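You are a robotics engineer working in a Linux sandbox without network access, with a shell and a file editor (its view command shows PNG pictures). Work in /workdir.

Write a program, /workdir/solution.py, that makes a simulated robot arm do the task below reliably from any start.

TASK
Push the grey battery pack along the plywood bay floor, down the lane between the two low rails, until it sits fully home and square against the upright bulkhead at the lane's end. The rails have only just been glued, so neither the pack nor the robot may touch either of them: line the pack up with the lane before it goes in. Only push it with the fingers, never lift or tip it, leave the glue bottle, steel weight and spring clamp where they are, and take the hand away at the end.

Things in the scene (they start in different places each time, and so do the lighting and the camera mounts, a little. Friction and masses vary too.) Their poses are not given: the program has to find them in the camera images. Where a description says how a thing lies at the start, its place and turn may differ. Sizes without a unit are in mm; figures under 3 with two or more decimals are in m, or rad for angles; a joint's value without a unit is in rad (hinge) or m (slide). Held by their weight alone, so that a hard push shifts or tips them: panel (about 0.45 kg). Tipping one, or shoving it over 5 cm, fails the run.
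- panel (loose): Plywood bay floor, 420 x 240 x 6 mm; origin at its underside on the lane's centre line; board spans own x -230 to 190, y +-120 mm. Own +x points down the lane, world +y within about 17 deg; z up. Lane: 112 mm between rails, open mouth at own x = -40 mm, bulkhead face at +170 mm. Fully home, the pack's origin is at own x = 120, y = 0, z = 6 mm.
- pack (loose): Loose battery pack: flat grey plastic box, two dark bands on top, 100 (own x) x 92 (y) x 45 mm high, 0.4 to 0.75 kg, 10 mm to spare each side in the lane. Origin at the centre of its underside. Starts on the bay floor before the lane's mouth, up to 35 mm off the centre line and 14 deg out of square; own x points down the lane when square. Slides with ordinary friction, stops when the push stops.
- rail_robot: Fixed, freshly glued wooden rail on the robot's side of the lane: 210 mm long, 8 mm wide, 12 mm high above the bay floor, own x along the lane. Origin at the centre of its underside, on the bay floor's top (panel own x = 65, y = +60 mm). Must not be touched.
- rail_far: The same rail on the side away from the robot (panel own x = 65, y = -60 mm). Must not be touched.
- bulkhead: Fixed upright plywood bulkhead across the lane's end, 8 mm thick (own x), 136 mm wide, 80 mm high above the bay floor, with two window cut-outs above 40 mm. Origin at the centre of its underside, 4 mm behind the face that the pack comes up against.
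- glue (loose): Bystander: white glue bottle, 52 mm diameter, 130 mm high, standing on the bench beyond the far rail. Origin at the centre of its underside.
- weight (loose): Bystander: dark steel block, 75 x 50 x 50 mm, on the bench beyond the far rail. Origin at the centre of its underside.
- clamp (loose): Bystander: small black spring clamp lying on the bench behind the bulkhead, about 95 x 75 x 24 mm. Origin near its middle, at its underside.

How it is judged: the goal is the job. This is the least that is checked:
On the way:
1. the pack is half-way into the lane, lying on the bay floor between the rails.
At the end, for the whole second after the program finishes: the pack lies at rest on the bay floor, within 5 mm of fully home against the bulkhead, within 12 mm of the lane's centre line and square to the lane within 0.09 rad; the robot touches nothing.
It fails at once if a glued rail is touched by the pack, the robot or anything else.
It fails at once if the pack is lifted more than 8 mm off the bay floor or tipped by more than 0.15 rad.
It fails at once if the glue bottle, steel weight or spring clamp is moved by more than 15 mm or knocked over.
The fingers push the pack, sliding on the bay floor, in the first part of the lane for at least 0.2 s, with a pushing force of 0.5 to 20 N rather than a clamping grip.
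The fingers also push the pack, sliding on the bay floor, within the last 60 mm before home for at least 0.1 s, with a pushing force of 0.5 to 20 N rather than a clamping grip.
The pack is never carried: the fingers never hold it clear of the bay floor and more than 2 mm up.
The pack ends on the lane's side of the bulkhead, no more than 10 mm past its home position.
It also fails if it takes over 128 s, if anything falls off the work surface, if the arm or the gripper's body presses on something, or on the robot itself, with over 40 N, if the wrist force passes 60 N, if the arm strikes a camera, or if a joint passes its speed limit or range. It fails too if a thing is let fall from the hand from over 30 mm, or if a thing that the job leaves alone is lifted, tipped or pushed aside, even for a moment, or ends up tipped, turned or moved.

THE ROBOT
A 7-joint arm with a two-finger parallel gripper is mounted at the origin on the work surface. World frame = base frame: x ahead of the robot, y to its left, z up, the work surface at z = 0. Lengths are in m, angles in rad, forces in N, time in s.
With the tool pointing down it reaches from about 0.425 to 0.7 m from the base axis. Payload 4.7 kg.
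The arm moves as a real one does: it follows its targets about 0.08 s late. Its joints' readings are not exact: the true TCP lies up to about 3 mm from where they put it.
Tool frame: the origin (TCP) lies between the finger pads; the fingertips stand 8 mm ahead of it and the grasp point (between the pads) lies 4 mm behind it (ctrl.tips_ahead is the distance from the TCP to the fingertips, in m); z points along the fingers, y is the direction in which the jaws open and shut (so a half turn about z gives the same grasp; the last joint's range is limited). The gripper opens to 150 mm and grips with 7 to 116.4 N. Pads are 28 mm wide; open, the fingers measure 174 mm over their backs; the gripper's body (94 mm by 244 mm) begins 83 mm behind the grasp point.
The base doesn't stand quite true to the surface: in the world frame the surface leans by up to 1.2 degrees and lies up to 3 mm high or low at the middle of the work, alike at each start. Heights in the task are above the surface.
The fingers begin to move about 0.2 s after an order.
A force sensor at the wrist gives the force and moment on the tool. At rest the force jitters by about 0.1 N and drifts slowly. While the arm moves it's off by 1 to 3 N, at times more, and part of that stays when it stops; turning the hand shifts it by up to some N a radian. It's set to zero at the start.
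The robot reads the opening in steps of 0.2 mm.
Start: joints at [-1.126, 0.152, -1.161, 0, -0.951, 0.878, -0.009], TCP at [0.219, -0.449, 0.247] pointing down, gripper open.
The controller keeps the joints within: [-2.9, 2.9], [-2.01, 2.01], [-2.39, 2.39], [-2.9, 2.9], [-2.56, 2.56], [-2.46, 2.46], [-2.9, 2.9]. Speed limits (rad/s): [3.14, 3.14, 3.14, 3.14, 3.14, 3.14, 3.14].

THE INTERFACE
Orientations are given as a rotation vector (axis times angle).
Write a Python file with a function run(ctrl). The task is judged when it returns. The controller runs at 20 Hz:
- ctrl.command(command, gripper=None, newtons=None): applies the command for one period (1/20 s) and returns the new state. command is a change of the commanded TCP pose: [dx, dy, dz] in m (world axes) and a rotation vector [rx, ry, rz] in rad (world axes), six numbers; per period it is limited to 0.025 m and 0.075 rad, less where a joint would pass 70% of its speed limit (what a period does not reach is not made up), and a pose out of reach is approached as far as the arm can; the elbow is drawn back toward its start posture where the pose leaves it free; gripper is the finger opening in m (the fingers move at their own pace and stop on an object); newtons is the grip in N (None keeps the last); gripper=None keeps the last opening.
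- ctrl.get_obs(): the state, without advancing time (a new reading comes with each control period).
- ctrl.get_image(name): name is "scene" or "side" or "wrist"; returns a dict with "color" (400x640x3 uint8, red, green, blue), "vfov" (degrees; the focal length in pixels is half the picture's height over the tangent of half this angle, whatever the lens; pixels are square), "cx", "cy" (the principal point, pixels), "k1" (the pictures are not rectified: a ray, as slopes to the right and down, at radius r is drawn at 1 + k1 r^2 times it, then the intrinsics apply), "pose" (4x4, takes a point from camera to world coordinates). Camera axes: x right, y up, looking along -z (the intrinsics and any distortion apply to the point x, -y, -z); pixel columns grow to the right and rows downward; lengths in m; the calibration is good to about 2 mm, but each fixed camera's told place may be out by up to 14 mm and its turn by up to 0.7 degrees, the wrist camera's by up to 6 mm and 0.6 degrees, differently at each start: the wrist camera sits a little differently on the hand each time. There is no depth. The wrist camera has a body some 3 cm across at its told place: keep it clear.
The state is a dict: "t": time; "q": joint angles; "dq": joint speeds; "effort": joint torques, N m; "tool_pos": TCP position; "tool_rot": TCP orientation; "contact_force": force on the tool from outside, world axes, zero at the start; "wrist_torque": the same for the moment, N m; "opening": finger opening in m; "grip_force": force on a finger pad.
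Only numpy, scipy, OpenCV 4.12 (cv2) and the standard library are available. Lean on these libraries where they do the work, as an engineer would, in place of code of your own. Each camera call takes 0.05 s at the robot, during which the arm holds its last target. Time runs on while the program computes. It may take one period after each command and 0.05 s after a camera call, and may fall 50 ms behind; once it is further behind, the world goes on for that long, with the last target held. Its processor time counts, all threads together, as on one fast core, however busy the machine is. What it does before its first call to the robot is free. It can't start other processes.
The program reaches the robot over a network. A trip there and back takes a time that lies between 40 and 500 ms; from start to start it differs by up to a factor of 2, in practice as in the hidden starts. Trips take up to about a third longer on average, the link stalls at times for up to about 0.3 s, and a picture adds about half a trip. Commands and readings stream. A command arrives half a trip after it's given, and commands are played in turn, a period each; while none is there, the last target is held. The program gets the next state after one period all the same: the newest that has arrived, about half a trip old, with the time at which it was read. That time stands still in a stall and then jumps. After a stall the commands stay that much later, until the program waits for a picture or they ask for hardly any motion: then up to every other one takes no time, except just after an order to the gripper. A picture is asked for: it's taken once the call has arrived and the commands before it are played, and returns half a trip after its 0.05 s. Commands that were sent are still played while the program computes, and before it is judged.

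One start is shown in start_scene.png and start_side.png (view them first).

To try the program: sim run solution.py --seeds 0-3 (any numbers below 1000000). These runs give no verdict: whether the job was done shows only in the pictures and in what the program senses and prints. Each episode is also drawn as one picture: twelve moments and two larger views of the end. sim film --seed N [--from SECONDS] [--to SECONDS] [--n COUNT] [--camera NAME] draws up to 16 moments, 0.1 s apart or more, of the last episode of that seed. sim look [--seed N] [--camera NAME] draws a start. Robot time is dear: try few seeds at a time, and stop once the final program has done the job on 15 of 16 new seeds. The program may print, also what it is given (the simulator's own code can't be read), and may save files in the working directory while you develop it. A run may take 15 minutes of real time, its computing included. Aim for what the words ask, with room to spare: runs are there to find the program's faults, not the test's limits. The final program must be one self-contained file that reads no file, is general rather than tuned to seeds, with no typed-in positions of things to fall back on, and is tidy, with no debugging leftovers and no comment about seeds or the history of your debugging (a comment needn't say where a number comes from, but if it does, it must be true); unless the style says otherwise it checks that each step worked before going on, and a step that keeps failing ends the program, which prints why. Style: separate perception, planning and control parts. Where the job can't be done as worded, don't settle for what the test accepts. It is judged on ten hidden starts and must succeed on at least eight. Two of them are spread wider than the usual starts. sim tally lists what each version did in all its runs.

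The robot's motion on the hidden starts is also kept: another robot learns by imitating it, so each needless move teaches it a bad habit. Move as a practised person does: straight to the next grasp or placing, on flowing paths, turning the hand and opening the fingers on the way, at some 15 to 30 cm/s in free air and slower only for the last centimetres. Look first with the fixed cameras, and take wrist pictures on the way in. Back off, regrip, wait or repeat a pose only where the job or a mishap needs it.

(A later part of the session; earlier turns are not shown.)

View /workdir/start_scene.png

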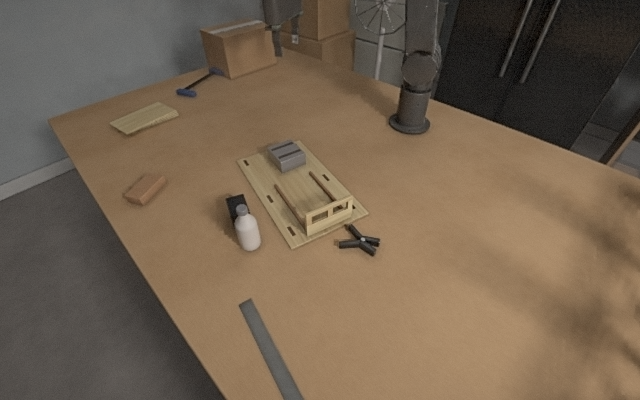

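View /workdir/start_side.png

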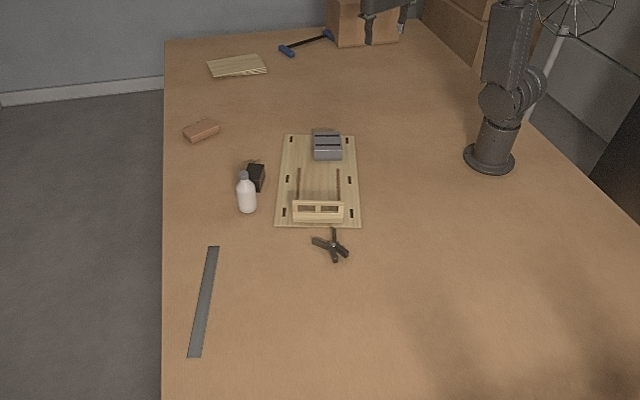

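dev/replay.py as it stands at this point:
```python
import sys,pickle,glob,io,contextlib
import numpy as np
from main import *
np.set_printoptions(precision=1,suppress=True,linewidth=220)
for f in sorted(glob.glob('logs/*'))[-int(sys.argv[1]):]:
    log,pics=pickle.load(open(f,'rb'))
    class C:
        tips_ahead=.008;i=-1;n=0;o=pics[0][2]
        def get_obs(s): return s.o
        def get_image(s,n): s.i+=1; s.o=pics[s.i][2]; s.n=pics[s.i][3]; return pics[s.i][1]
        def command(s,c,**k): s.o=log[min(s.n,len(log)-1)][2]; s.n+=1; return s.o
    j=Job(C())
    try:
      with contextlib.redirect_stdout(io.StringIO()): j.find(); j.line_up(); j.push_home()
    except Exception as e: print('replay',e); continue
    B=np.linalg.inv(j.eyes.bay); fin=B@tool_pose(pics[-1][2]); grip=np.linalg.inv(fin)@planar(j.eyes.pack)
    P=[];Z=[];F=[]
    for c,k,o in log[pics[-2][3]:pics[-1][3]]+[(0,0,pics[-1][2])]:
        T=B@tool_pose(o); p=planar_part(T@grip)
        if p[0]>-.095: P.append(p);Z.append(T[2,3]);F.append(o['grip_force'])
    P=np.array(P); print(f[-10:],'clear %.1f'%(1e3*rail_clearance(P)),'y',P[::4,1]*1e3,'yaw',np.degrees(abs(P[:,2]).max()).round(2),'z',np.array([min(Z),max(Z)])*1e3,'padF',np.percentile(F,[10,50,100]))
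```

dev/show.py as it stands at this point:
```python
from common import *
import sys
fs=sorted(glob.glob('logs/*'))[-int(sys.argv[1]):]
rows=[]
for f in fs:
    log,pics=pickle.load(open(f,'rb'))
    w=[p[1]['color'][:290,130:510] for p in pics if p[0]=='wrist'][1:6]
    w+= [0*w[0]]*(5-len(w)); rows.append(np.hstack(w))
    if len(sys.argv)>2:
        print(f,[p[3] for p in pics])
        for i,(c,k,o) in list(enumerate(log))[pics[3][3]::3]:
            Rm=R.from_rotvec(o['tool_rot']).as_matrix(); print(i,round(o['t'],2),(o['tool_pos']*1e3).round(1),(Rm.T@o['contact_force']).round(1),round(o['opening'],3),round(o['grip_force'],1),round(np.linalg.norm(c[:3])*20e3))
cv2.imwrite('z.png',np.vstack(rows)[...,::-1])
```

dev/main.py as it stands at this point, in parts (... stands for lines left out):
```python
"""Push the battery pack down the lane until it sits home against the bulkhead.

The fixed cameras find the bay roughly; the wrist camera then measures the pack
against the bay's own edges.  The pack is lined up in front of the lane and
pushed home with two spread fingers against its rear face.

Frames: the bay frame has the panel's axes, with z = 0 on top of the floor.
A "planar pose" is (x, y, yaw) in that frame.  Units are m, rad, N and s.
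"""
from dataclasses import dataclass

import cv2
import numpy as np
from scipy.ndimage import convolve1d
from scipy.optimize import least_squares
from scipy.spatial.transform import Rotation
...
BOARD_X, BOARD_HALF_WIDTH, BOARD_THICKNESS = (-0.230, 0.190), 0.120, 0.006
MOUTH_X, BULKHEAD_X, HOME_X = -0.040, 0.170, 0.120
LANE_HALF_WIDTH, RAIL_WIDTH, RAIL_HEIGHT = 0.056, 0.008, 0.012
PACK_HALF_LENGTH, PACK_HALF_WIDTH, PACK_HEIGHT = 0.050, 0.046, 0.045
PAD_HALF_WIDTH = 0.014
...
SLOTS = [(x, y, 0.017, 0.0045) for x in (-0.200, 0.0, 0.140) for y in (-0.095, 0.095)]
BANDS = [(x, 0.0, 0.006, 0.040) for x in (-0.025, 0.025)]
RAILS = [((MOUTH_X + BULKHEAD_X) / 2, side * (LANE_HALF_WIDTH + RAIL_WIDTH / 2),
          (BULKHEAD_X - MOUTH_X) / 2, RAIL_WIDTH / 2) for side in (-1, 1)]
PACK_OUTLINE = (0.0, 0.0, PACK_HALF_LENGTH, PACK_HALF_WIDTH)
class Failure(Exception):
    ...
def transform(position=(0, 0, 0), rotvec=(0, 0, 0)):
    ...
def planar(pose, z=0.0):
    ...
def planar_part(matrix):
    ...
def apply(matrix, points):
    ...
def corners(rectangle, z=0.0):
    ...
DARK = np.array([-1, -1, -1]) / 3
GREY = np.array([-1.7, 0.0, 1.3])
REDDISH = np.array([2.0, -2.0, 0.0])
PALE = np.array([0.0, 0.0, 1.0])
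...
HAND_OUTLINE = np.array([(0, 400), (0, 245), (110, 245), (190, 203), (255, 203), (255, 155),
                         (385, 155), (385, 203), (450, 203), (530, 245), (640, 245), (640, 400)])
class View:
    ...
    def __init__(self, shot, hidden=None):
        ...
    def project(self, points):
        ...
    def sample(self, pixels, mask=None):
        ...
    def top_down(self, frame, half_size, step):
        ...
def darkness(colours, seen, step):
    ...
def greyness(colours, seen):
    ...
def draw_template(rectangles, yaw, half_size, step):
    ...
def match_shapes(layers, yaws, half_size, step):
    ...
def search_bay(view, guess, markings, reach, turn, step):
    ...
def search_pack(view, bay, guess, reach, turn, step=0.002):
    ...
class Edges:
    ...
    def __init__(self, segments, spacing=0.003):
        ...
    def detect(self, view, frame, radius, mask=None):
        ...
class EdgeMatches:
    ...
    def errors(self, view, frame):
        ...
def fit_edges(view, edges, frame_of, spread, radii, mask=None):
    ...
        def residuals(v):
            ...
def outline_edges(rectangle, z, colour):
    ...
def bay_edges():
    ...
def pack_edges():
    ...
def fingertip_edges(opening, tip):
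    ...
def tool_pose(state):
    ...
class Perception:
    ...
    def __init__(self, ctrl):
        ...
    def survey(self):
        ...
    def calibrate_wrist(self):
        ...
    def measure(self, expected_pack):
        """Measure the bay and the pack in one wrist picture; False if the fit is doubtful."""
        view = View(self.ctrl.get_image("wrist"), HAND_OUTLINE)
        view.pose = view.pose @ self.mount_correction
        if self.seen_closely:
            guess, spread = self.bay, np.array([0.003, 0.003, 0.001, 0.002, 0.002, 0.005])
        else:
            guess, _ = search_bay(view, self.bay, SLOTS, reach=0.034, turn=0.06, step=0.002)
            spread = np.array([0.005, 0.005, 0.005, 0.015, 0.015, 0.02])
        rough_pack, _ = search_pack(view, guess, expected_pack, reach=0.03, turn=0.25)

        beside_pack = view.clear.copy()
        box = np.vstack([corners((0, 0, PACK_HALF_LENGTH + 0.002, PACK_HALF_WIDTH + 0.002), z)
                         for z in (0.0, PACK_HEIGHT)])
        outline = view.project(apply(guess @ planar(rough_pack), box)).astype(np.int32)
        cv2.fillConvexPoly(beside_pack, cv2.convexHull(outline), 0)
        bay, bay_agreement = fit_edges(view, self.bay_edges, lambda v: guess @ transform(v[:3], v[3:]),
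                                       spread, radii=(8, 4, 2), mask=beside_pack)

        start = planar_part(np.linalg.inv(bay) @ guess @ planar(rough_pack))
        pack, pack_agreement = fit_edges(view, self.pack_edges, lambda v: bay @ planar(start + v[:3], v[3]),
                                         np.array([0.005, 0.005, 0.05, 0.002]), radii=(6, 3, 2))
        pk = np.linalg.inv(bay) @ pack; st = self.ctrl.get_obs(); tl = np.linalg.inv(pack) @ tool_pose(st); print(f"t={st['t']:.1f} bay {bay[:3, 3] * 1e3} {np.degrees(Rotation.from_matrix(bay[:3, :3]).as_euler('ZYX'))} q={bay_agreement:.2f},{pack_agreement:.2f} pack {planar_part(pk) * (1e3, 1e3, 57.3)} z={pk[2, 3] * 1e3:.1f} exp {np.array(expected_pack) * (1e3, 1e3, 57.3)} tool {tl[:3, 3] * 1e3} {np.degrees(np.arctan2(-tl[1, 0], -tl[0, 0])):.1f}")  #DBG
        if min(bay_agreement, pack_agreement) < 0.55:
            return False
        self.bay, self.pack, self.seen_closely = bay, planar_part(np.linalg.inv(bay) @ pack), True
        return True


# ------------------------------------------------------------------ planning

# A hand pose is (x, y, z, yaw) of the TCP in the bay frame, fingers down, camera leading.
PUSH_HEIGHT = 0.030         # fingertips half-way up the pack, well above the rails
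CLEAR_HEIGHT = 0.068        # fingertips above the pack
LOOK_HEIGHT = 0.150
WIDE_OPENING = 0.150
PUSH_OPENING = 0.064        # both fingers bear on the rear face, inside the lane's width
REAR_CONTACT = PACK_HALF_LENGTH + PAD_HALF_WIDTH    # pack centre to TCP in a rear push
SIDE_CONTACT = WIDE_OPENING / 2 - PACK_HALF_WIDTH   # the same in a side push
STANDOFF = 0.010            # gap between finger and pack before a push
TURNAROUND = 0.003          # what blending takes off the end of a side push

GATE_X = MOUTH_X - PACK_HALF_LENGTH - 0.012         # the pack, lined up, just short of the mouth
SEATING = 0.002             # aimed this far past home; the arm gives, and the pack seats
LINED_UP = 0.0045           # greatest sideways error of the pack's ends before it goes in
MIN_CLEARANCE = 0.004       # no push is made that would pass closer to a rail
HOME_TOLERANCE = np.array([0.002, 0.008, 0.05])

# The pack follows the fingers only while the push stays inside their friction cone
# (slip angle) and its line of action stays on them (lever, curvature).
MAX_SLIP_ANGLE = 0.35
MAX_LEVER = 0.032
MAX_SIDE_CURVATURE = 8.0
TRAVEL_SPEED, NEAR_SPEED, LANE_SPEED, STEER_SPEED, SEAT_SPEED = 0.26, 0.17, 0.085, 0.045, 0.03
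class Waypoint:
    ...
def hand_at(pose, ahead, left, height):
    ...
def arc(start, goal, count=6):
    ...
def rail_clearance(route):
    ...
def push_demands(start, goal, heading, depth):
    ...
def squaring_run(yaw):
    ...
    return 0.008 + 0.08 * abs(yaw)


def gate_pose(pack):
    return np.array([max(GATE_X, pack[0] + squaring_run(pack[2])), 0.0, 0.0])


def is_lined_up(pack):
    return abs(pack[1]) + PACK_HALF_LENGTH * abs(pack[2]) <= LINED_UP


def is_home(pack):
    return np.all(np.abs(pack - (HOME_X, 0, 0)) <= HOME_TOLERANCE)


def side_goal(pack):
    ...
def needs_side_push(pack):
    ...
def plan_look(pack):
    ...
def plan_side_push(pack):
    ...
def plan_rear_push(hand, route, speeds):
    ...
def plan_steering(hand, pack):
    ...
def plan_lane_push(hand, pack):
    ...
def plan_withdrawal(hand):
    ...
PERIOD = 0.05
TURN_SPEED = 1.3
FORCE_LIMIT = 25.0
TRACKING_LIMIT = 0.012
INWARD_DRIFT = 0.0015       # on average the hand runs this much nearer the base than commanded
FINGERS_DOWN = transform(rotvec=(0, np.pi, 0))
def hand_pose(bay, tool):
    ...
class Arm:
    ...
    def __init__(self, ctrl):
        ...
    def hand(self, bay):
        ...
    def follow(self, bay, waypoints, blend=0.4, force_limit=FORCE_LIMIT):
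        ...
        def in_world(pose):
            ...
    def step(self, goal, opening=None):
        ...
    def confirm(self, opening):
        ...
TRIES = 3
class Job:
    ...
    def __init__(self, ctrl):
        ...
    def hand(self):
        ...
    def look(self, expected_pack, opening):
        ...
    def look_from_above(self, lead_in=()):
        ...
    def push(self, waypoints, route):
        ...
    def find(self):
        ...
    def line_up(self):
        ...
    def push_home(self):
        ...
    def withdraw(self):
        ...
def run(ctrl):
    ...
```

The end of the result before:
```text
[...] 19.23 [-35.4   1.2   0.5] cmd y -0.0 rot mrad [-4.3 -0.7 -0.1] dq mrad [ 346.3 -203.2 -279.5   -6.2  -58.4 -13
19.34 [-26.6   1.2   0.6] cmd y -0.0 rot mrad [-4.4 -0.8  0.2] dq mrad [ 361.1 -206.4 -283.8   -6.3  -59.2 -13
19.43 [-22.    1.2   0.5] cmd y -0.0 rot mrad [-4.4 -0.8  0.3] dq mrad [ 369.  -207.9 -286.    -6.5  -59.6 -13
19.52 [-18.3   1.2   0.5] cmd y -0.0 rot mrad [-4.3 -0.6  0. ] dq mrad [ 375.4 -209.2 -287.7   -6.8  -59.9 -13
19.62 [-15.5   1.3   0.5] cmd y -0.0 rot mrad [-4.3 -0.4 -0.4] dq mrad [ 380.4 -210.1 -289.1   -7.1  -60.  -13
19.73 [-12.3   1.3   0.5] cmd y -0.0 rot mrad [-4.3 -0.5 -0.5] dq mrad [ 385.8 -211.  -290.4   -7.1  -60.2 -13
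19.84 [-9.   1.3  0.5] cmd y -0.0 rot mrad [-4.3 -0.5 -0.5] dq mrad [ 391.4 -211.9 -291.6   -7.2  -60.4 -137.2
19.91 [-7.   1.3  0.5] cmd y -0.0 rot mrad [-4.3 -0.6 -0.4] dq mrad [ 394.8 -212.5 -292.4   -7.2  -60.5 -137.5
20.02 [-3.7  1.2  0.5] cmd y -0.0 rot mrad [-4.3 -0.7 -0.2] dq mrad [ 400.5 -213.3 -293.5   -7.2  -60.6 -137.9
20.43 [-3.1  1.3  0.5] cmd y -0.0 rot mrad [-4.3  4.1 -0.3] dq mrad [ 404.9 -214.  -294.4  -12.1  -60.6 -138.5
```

```bash
cd /workdir/dev; python3 - <<'E'
s=open('main.py').read()
def rep(a,b):
    global s
    assert s.count(a)==1,a
    s=s.replace(a,b)
rep('''def is_lined_up(pack):
    return abs(pack[1]) + PACK_HALF_LENGTH * abs(pack[2]) <= LINED_UP
''','''def is_lined_up(pack):
    """Whether the pack stands at the gate, centred and square."""
    return pack[0] > GATE_X - 0.008 and abs(pack[1]) + PACK_HALF_LENGTH * abs(pack[2]) <= LINED_UP
''')
rep("LINED_UP = 0.0045 ","LINED_UP = 0.005  ")
rep('''pushed home with two spread fingers against its rear face.''','''pushed home with two spread fingers against its rear face.  When it is too far
off the centre line to be steered from behind, one pad first pushes its side.''')
open('main.py','w').write(s)
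E
cat main.py wrap.py > dbg.py; cd ..; sim run dev/dbg.py --seeds 10-15 | grep -v -e drawn -e peaks; cd dev; python3 replay.py 6; python3 show.py 6
```

View /workdir/dev/z.png

```text
seed 10: ran (18.56 s, 0.21 s of it while the program computed)
  printed:
    side [0.53 0.11 1.36] 0.50 [-0.14 -0.02  0.15] 0.77
    scene [0.53 0.1  1.36] 0.58 [-0.13 -0.02  0.15] 0.79
    cal [3.07 4.35 1.95] -0.003400106771364747 0.8472222222222222
    t=5.2 bay [528.93  96.49   5.3 ] [78.06  0.73 -0.08] q=0.93,0.97 pack [-134.73  -25.39   10.04] z=0.1 exp [-134.   -23.     8.6] tool [-58.89   1.99 148.83] -1.9
    t=8.9 bay [529.99  96.54   5.25] [78.04  0.75 -0.09] q=1.00,0.99 pack [-134.96   -1.14    0.16] z=-0.7 exp [-134.73    0.      0.  ] tool [-79.38   1.66  31.25] -0.2
    t=11.0 bay [529.77  95.9    5.14] [78.08  0.76 -0.08] q=1.00,0.99 pack [-101.8     0.16   -0.16] z=-0.6 exp [-102.    0.    0.] tool [-64.3    0.83  31.3 ] 0.1
    t=15.2 bay [529.7   95.36   4.58] [78.08  0.8  -0.02] q=0.96,0.80 pack [120.09  -0.66   0.08] z=-0.6 exp [122.   0.   0.] tool [-64.38   0.87  31.92] -0.0
    Pack home: -0.1 mm from the bulkhead, -0.7 mm off centre, 0.001 rad out of square.
seed 11: ran (17.45 s, 0.2 s of it while the program computed)
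  printed:
    side [ 0.56 -0.01  1.3 ] 0.45 [-0.14  0.03 -0.2 ] 0.76
    scene [ 0.54 -0.01  1.28] 0.56 [-0.15  0.03 -0.2 ] 0.76
    cal [ 4.39 -2.27  0.65] 0.00291841367940889 0.9166666666666666
    t=4.4 bay [548.11   8.25   5.88] [74.16  0.74 -0.75] q=1.00,0.96 pack [-143.5    30.3   -10.49] z=0.7 exp [-144.     31.    -11.46] tool [-80.88 -11.5  147.56] -1.6
    t=8.1 bay [548.     9.21   5.96] [74.07  0.77 -0.76] q=0.95,0.74 pack [-142.71   -0.8    -0.03] z=-0.7 exp [-143.5    0.     0. ] tool [-81.46  -0.55  31.15] -0.1
    t=10.2 bay [547.7    8.49   5.95] [74.11  0.78 -0.79] q=1.00,0.99 pack [-102.17   -0.04    0.04] z=-0.6 exp [-102.    0.    0.] tool [-64.26  -1.22  31.16] -0.1
    t=14.2 bay [548.18   7.93   5.69] [74.07  0.81 -0.79] q=0.96,0.80 pack [120.02  -0.11   0.05] z=-0.1 exp [122.   0.   0.] tool [-64.27  -1.24  31.09] -0.0
    Pack home: -0.0 mm from the bulkhead, -0.1 mm off centre, 0.001 rad out of square.
seed 12: ran (18.25 s, 0.21 s of it while the program computed)
  printed:
    side [ 0.52 -0.02  1.39] 0.44 [-0.14 -0.02 -0.2 ] 0.83
    scene [ 0.52 -0.01  1.37] 0.56 [-0.14 -0.02 -0.2 ] 0.79
    cal [-1.71  0.57 -3.62] 0.0008434258596950739 0.9583333333333334
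    t=5.0 bay [518.62  -9.19   8.77] [79.04  0.68 -0.23] q=0.91,1.00 pack [-138.38  -18.52  -11.11] z=-0.6 exp [-139.    -19.    -11.46] tool [-73.53  -8.25 145.99] -0.6
    t=8.8 bay [519.48  -9.13   8.53] [78.98  0.7  -0.24] q=1.00,0.99 pack [-134.52   -0.64   -3.04] z=-0.6 exp [-138.38    0.83   -2.62] tool [-82.39   0.62  31.33] 0.5
    t=10.9 bay [518.99  -9.87   8.34] [79.04  0.73 -0.26] q=0.98,0.99 pack [-101.93    1.25   -0.37] z=-1.2 exp [-102.    0.    0.] tool [-64.65  -2.31  32.15] 0.3
    t=15.0 bay [518.5   -9.59   7.65] [78.99  0.77 -0.24] q=0.92,0.81 pack [120.15  -2.05  -0.09] z=-1.2 exp [122.   0.   0.] tool [-64.62  -1.66  32.51] 0.1
    Pack home: -0.2 mm from the bulkhead, -2.0 mm off centre, -0.002 rad out of square.
seed 13: ran (19.13 s, 0.19 s of it while the program computed)
  printed:
    side [0.58 0.09 1.43] 0.48 [-0.15  0.03 -0.25] 0.78
    scene [0.58 0.1  1.42] 0.58 [-0.14  0.03 -0.25] 0.82
    cal [ 0.07 -4.07 -1.96] 0.001618413767522419 0.8194444444444444
    t=5.2 bay [583.58 103.08   8.59] [82.03  0.42 -0.82] q=0.95,0.98 pack [-145.17   31.63  -14.23] z=0.7 exp [-145.     31.    -14.32] tool [-78.95   0.74 146.47] -0.7
    t=9.1 bay [582.84 102.76   8.62] [81.97  0.42 -0.83] q=0.99,1.00 pack [-145.81   -0.37   -0.37] z=-0.6 exp [-145.17    0.      0.  ] tool [-79.36  -1.49  31.22] 0.2
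    t=11.4 bay [582.58 102.14   8.11] [82.01  0.46 -0.86] q=0.99,0.97 pack [-100.91   -0.07   -0.13] z=-0.5 exp [-102.    0.    0.] tool [-64.83  -1.99  31.62] 0.1
    t=15.8 bay [582.41 101.68   6.36] [81.94  0.53 -0.94] q=0.94,0.89 pack [120.26   0.13   0.  ] z=-0.8 exp [122.   0.   0.] tool [-64.86  -2.89  33.26] 0.1
    Pack home: -0.3 mm from the bulkhead, 0.1 mm off centre, 0.000 rad out of square.
seed 14: ran (16.12 s, 0.19 s of it while the program computed)
  printed:
    side [ 0.59 -0.03  1.78] 0.51 [-0.13 -0.    0.1 ] 0.78
    scene [ 0.58 -0.01  1.78] 0.58 [-0.13  0.    0.1 ] 0.78
    cal [ 2.45 -1.33 -0.88] -0.0009592091165863297 0.8472222222222222
    t=5.6 bay [581.28 -19.29   9.54] [102.45   0.78  -0.34] q=0.91,1.00 pack [-131.42    3.07    6.17] z=0.5 exp [-129.     -2.      5.73] tool [-73.25  -9.66 144.03] -0.8
    t=8.5 bay [582.04 -19.8    9.3 ] [102.37   0.79  -0.33] q=0.96,0.99 pack [-101.93    0.9    -0.08] z=-0.6 exp [-102.    0.    0.] tool [-64.7   -0.87  31.58] 0.1
    t=12.8 bay [581.02 -19.9    7.93] [102.4    0.83  -0.36] q=0.95,0.84 pack [119.81  -2.32  -0.05] z=1.4 exp [122.   0.   0.] tool [-64.64  -0.11  30.7 ] 0.1
    Pack home: 0.2 mm from the bulkhead, -2.3 mm off centre, -0.001 rad out of square.
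seed 15: ran (20.52 s, 0.18 s of it while the program computed)
  printed:
    side [0.55 0.16 1.3 ] 0.44 [-0.13 -0.02 -0.1 ] 0.80
    scene [0.56 0.16 1.3 ] 0.51 [-0.13 -0.02 -0.1 ] 0.84
    cal [ 0.2   5.01 -2.63] -0.0006685637725332836 0.7916666666666666
    t=5.5 bay [553.28 155.71   5.19] [74.35  1.03 -0.81] q=0.88,1.00 pack [-132.98  -25.21   -4.48] z=1.0 exp [-130.    -22.     -5.73] tool [-63.08   2.23 146.67] -1.6
    t=9.6 bay [554.22 156.86   4.81] [74.34  1.07 -0.81] q=0.96,0.99 pack [-132.87   -0.64   -0.65] z=-0.2 exp [-132.98    0.      0.  ] tool [-79.59  -0.51  31.87] 0.6
    t=11.7 bay [554.   156.35   4.99] [74.34  1.11 -0.8 ] q=0.94,0.99 pack [-101.63   -1.32   -0.26] z=-0.1 exp [-102.    0.    0.] tool [-64.92  -0.26  30.45] 0.2
    t=16.0 bay [553.56 156.67   5.91] [74.34  1.12 -0.81] q=0.99,0.24 pack [149.06  -2.43  -0.07] z=1.9 exp [122.   0.   0.] tool [-94.     0.88  27.68] 0.1
    t=16.6 bay [553.59 156.65   5.89] [74.36  1.12 -0.81] q=0.99,0.24 pack [149.12  -2.46  -0.12] z=1.7 exp [122.   0.   0.] tool [-94.05   0.84  27.89] 0.1
    t=17.2 bay [553.57 156.7    5.87] [74.34  1.12 -0.81] q=0.99,0.23 pack [149.03  -2.48  -0.11] z=1.8 exp [122.   0.   0.] tool [-94.     0.87  27.75] 0.1
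    Stopped: the wrist camera cannot make out the pack and the bay.
6 run
013587.pkl clear 7.9 y [ 0.3 -0.4 -0.9 -1.3 -1.3 -1.1 -0.5  0.5  0.1 -0.2 -0.4 -1.  -1.4 -1.5 -1.9] yaw 0.2 z [30.7 31.3] padF [0.9 1.1 2.6]
013731.pkl clear 9.0 y [-0.  -0.1 -0.1 -0.  -0.2 -0.3 -0.4 -0.4 -0.4 -0.4  0.2  1.   0.3 -0.3] yaw 0.23 z [30.9 31.3] padF [0.7 0.9 1.8]
014205.pkl clear 7.7 y [ 0.5  0.8  1.6  2.2  1.3  0.8  0.4  0.2  0.1  0.   0.   0.   0.8  0.6  0.  -0.1] yaw 0.26 z [30.3 31.1] padF [0.8 0.8 1.7]
014778.pkl clear 8.7 y [ 0.7  1.2  1.   1.   0.4  0.2  1.   0.1  1.2 -0.6  0.1  0.7  0.9  0.4] yaw 0.36 z [31.4 32.8] padF [0.2 0.7 1.6]
025704.pkl clear 7.1 y [-0.3 -0.8 -1.7 -1.8 -1.9 -1.9 -2.  -2.2 -2.3 -2.4 -2.4 -2.3 -2.7 -2.7] yaw 0.55 z [31.7 32.3] padF [0.7 0.8 1.3]
replay the wrist camera cannot make out the pack and the bay
```

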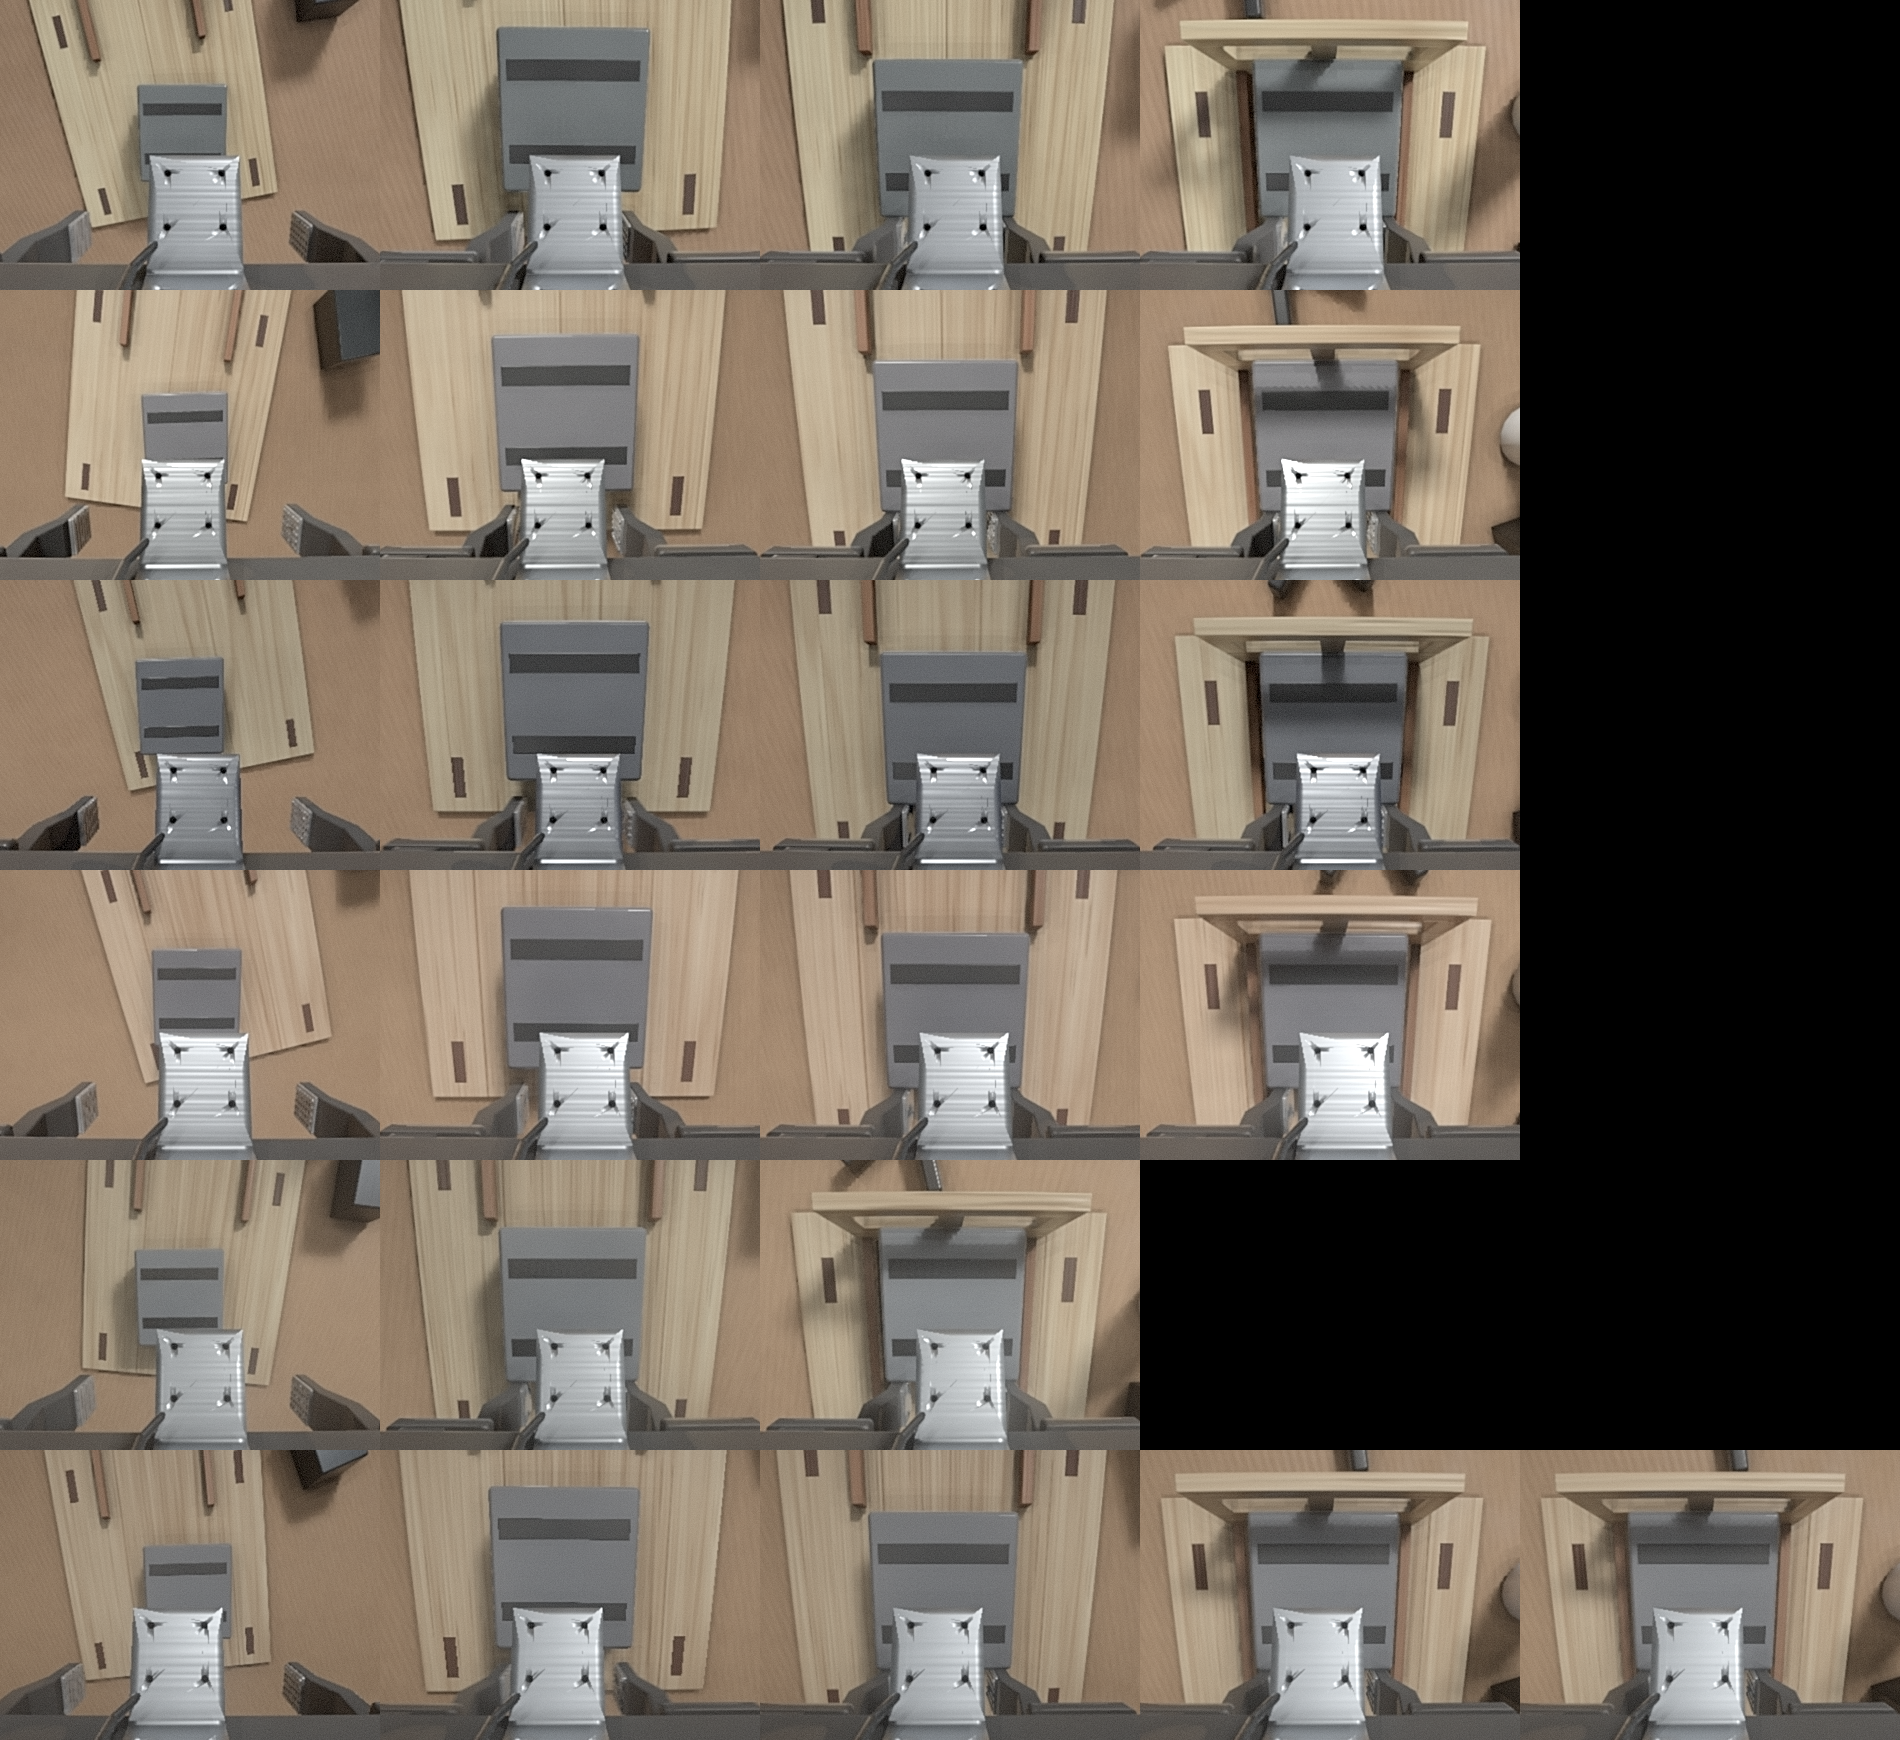

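```bash
cd /workdir/dev; python3 - <<'E'
s=open('main.py').read()
i=s.index('        rough_pack, _ = search_pack(view, guess'); j=s.index('# ------------------------------------------------------------------ planning')
s=s[:i]+'''        # Shadows can mislead the search, and a mishap the expectation: try each as a start.
        found_pack, _ = search_pack(view, guess, expected_pack, reach=0.03, turn=0.25)
        agreement, bay, pack = max((self.fit(view, guess, spread, start) for start in (found_pack, expected_pack)),
                                   key=lambda result: result[0])
        st = self.ctrl.get_obs(); tl = np.linalg.inv(bay @ planar(pack)) @ tool_pose(st); print(f"t={st['t']:.1f} bay {bay[:3, 3] * 1e3} {np.degrees(Rotation.from_matrix(bay[:3, :3]).as_euler('ZYX'))} q={agreement:.2f} pack {pack * (1e3, 1e3, 57.3)} exp {np.array(expected_pack) * (1e3, 1e3, 57.3)} tool {tl[:3, 3] * 1e3} {np.degrees(np.arctan2(-tl[1, 0], -tl[0, 0])):.1f}")  #DBG
        if agreement < 0.5:
            return False
        self.bay, self.pack, self.seen_closely = bay, pack, True
        return True

    def fit(self, view, rough_bay, spread, rough_pack):
        """Fit the bay's edges, then the pack's; returns the poorer agreement, the bay and the pack."""
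        beside_pack = view.clear.copy()
        box = np.vstack([corners((0, 0, PACK_HALF_LENGTH + 0.002, PACK_HALF_WIDTH + 0.002), z)
                         for z in (0.0, PACK_HEIGHT)])
        outline = view.project(apply(rough_bay @ planar(rough_pack), box)).astype(np.int32)
        cv2.fillConvexPoly(beside_pack, cv2.convexHull(outline), 0)
        bay, bay_agreement = fit_edges(view, self.bay_edges, lambda v: rough_bay @ transform(v[:3], v[3:]),
                                       spread, radii=(8, 4, 2), mask=beside_pack)

        start = planar_part(np.linalg.inv(bay) @ rough_bay @ planar(rough_pack))
        pack, pack_agreement = fit_edges(view, self.pack_edges, lambda v: bay @ planar(start + v[:3], v[3]),
                                         np.array([0.005, 0.005, 0.05, 0.002]), radii=(8, 4, 2))
        return min(bay_agreement, pack_agreement), bay, planar_part(np.linalg.inv(bay) @ pack)


'''+s[j:]
s=s.replace('''        agreement, bay, pack = max((self.fit(view, guess, spread, start) for start in (found_pack, expected_pack)),
                                   key=lambda result: result[0])
''','''        fits = [self.fit(view, guess, spread, start) for start in (found_pack, expected_pack)]
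        agreement, bay, pack = max(fits, key=lambda fit: fit[0])
''')
open('main.py','w').write(s)
E
cat > off.py <<'E'
import pickle,glob,io,contextlib,time,re
from main import *
np.set_printoptions(precision=1,suppress=True,linewidth=220)
rng=np.random.default_rng(0)
for f in sorted(glob.glob('logs/*')):
    log,pics=pickle.load(open(f,'rb'))
    class C:
        tips_ahead=.008;i=-1
        def get_obs(s): return pics[max(s.i,0)][2]
        def get_image(s,n): s.i+=1; return pics[s.i][1]
    c=C();e=Perception(c);b=io.StringIO()
    with contextlib.redirect_stdout(b):
        e.survey();e.calibrate_wrist();b0,p0=e.bay,e.pack;e.measure(e.pack);b1,p1=e.bay,e.pack
        errs=[]
        for k in range(6):
            c.i=2;e.seen_closely=False;e.bay=b1@planar(rng.uniform(-1,1,3)*(.028,.028,.04));ok=e.measure(p1+rng.uniform(-1,1,3)*(.008,.008,.06))
            errs.append(np.abs(e.pack-p1)[:2].max()*1e3 if ok else 99)
        e.bay,e.pack,e.seen_closely=b1,p1,True;t=time.time()
        c.i=len(pics)-2;ok=e.measure(np.array([.122,0,0]));t=time.time()-t
    q=re.findall(r'q=(\S+)',b.getvalue())
    print(f[-10:],'coarse err',(b1[:2,3]-b0[:2,3])*1e3,'perturbed',np.array(errs),'q',q[0],q[-1],ok,e.pack*(1e3,1e3,57.3),round(t,3))
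E
python3 off.py
```

```text
683067.pkl coarse err [-7.3  1.3] perturbed [0.1 0.2 0.2 0.2 0.2 0.2] q 0.96 0.88 True [118.9   0.7  -0.1] 0.064
685517.pkl coarse err [6.3 4.1] perturbed [0.1 0.1 0.1 0.1 0.1 0.1] q 0.94 0.88 True [120.1  -0.3  -0.1] 0.066
814716.pkl coarse err [-1.7  8.9] perturbed [0.1 0.1 0.1 0.1 0.1 0.1] q 0.98 0.79 True [120.2  -0.4  -0. ] 0.062
816816.pkl coarse err [2.7 9.8] perturbed [0.1 0.1 0.1 0.1 0.1 0.1] q 0.99 0.90 True [120.1   0.4  -0.1] 0.066
817303.pkl coarse err [-10.4 -12.5] perturbed [0.2 0.2 0.2 0.2 0.2 0.2] q 0.97 0.81 True [120.   -1.2   0. ] 0.062
817851.pkl coarse err [-1.5 10.8] perturbed [0.3 0.3 0.2 0.3 0.3 0.3] q 0.94 0.81 True [119.9  -2.3  -0.1] 0.06
824880.pkl coarse err [-6.3  1.4] perturbed [0.1 0.1 0.1 0.1 0.1 0.1] q 0.89 0.84 True [120.1   1.9  -0. ] 0.068
826852.pkl coarse err [1.8 1.4] perturbed [0.2 0.2 0.2 0.2 0.2 0.2] q 0.95 0.92 True [120.2   0.7  -0.1] 0.062
858649.pkl coarse err [-6.3  1.4] perturbed [0.1 0.1 0.1 0.1 0.1 0.1] q 0.89 0.84 True [120.2   2.   -0. ] 0.069
858828.pkl coarse err [2.7 9.8] perturbed [0.1 0.1 0.1 0.1 0.1 0.1] q 0.99 0.92 True [120.   1.   0.] 0.06
859087.pkl coarse err [-1.5 10.8] perturbed [0.2 0.3 0.2 0.3 0.3 0.3] q 0.94 0.87 True [120.1  -2.    0.1] 0.062
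928720.pkl coarse err [1.8 1.4] perturbed [0.2 0.2 0.1 0.2 0.2 0.2] q 0.96 0.84 True [120.2   3.1   0. ] 0.062
929676.pkl coarse err [-0.2 19.2] perturbed [0.1 0.1 0.1 0.1 0.1 0.1] q 0.95 0.83 True [119.8   2.   -0.1] 0.068
930292.pkl coarse err [ -3.9 -10.3] perturbed [0.2 0.2 0.2 0.2 0.2 0.2] q 0.88 0.90 True [120.3   1.2   0.1] 0.055
941013.pkl coarse err [-1.5 10.8] perturbed [0.2 0.2 0.2 0.2 0.2 0.2] q 0.94 0.88 True [120.1  -2.2   0. ] 0.061
941637.pkl coarse err [-6.3  1.4] perturbed [0.1 0.1 0.1 0.1 0.1 0.1] q 0.89 0.75 True [120.1   1.2   0. ] 0.055
013587.pkl coarse err [-5.2  5.8] perturbed [0.1 0.1 0.1 0.1 0.1 0.1] q 0.91 0.82 True [120.1  -1.9  -0.1] 0.061
013731.pkl coarse err [-3.1 -9.5] perturbed [0.1 0.1 0.1 0.1 0.1 0.1] q 0.93 0.79 True [120.1  -0.7   0.1] 0.053
014205.pkl coarse err [-5.1 15.6] perturbed [0.4 0.4 0.4 0.4 0.4 0.4] q 0.97 0.80 True [120.  -0.   0.] 0.054
014778.pkl coarse err [7.3 9.1] perturbed [0.5 0.5 0.5 0.5 0.5 0.5] q 0.95 0.86 True [120.2   0.1   0. ] 0.055
025704.pkl coarse err [-8.   3.9] perturbed [0.1 0.1 0.1 0.1 0.1 0.1] q 0.91 0.84 True [119.8  -2.3  -0. ] 0.063
027417.pkl coarse err [-0.7 -4.3] perturbed [0.3 0.3 0.3 0.3 0.3 0.3] q 0.88 0.84 True [120.1  -1.5  -0.2] 0.056
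```

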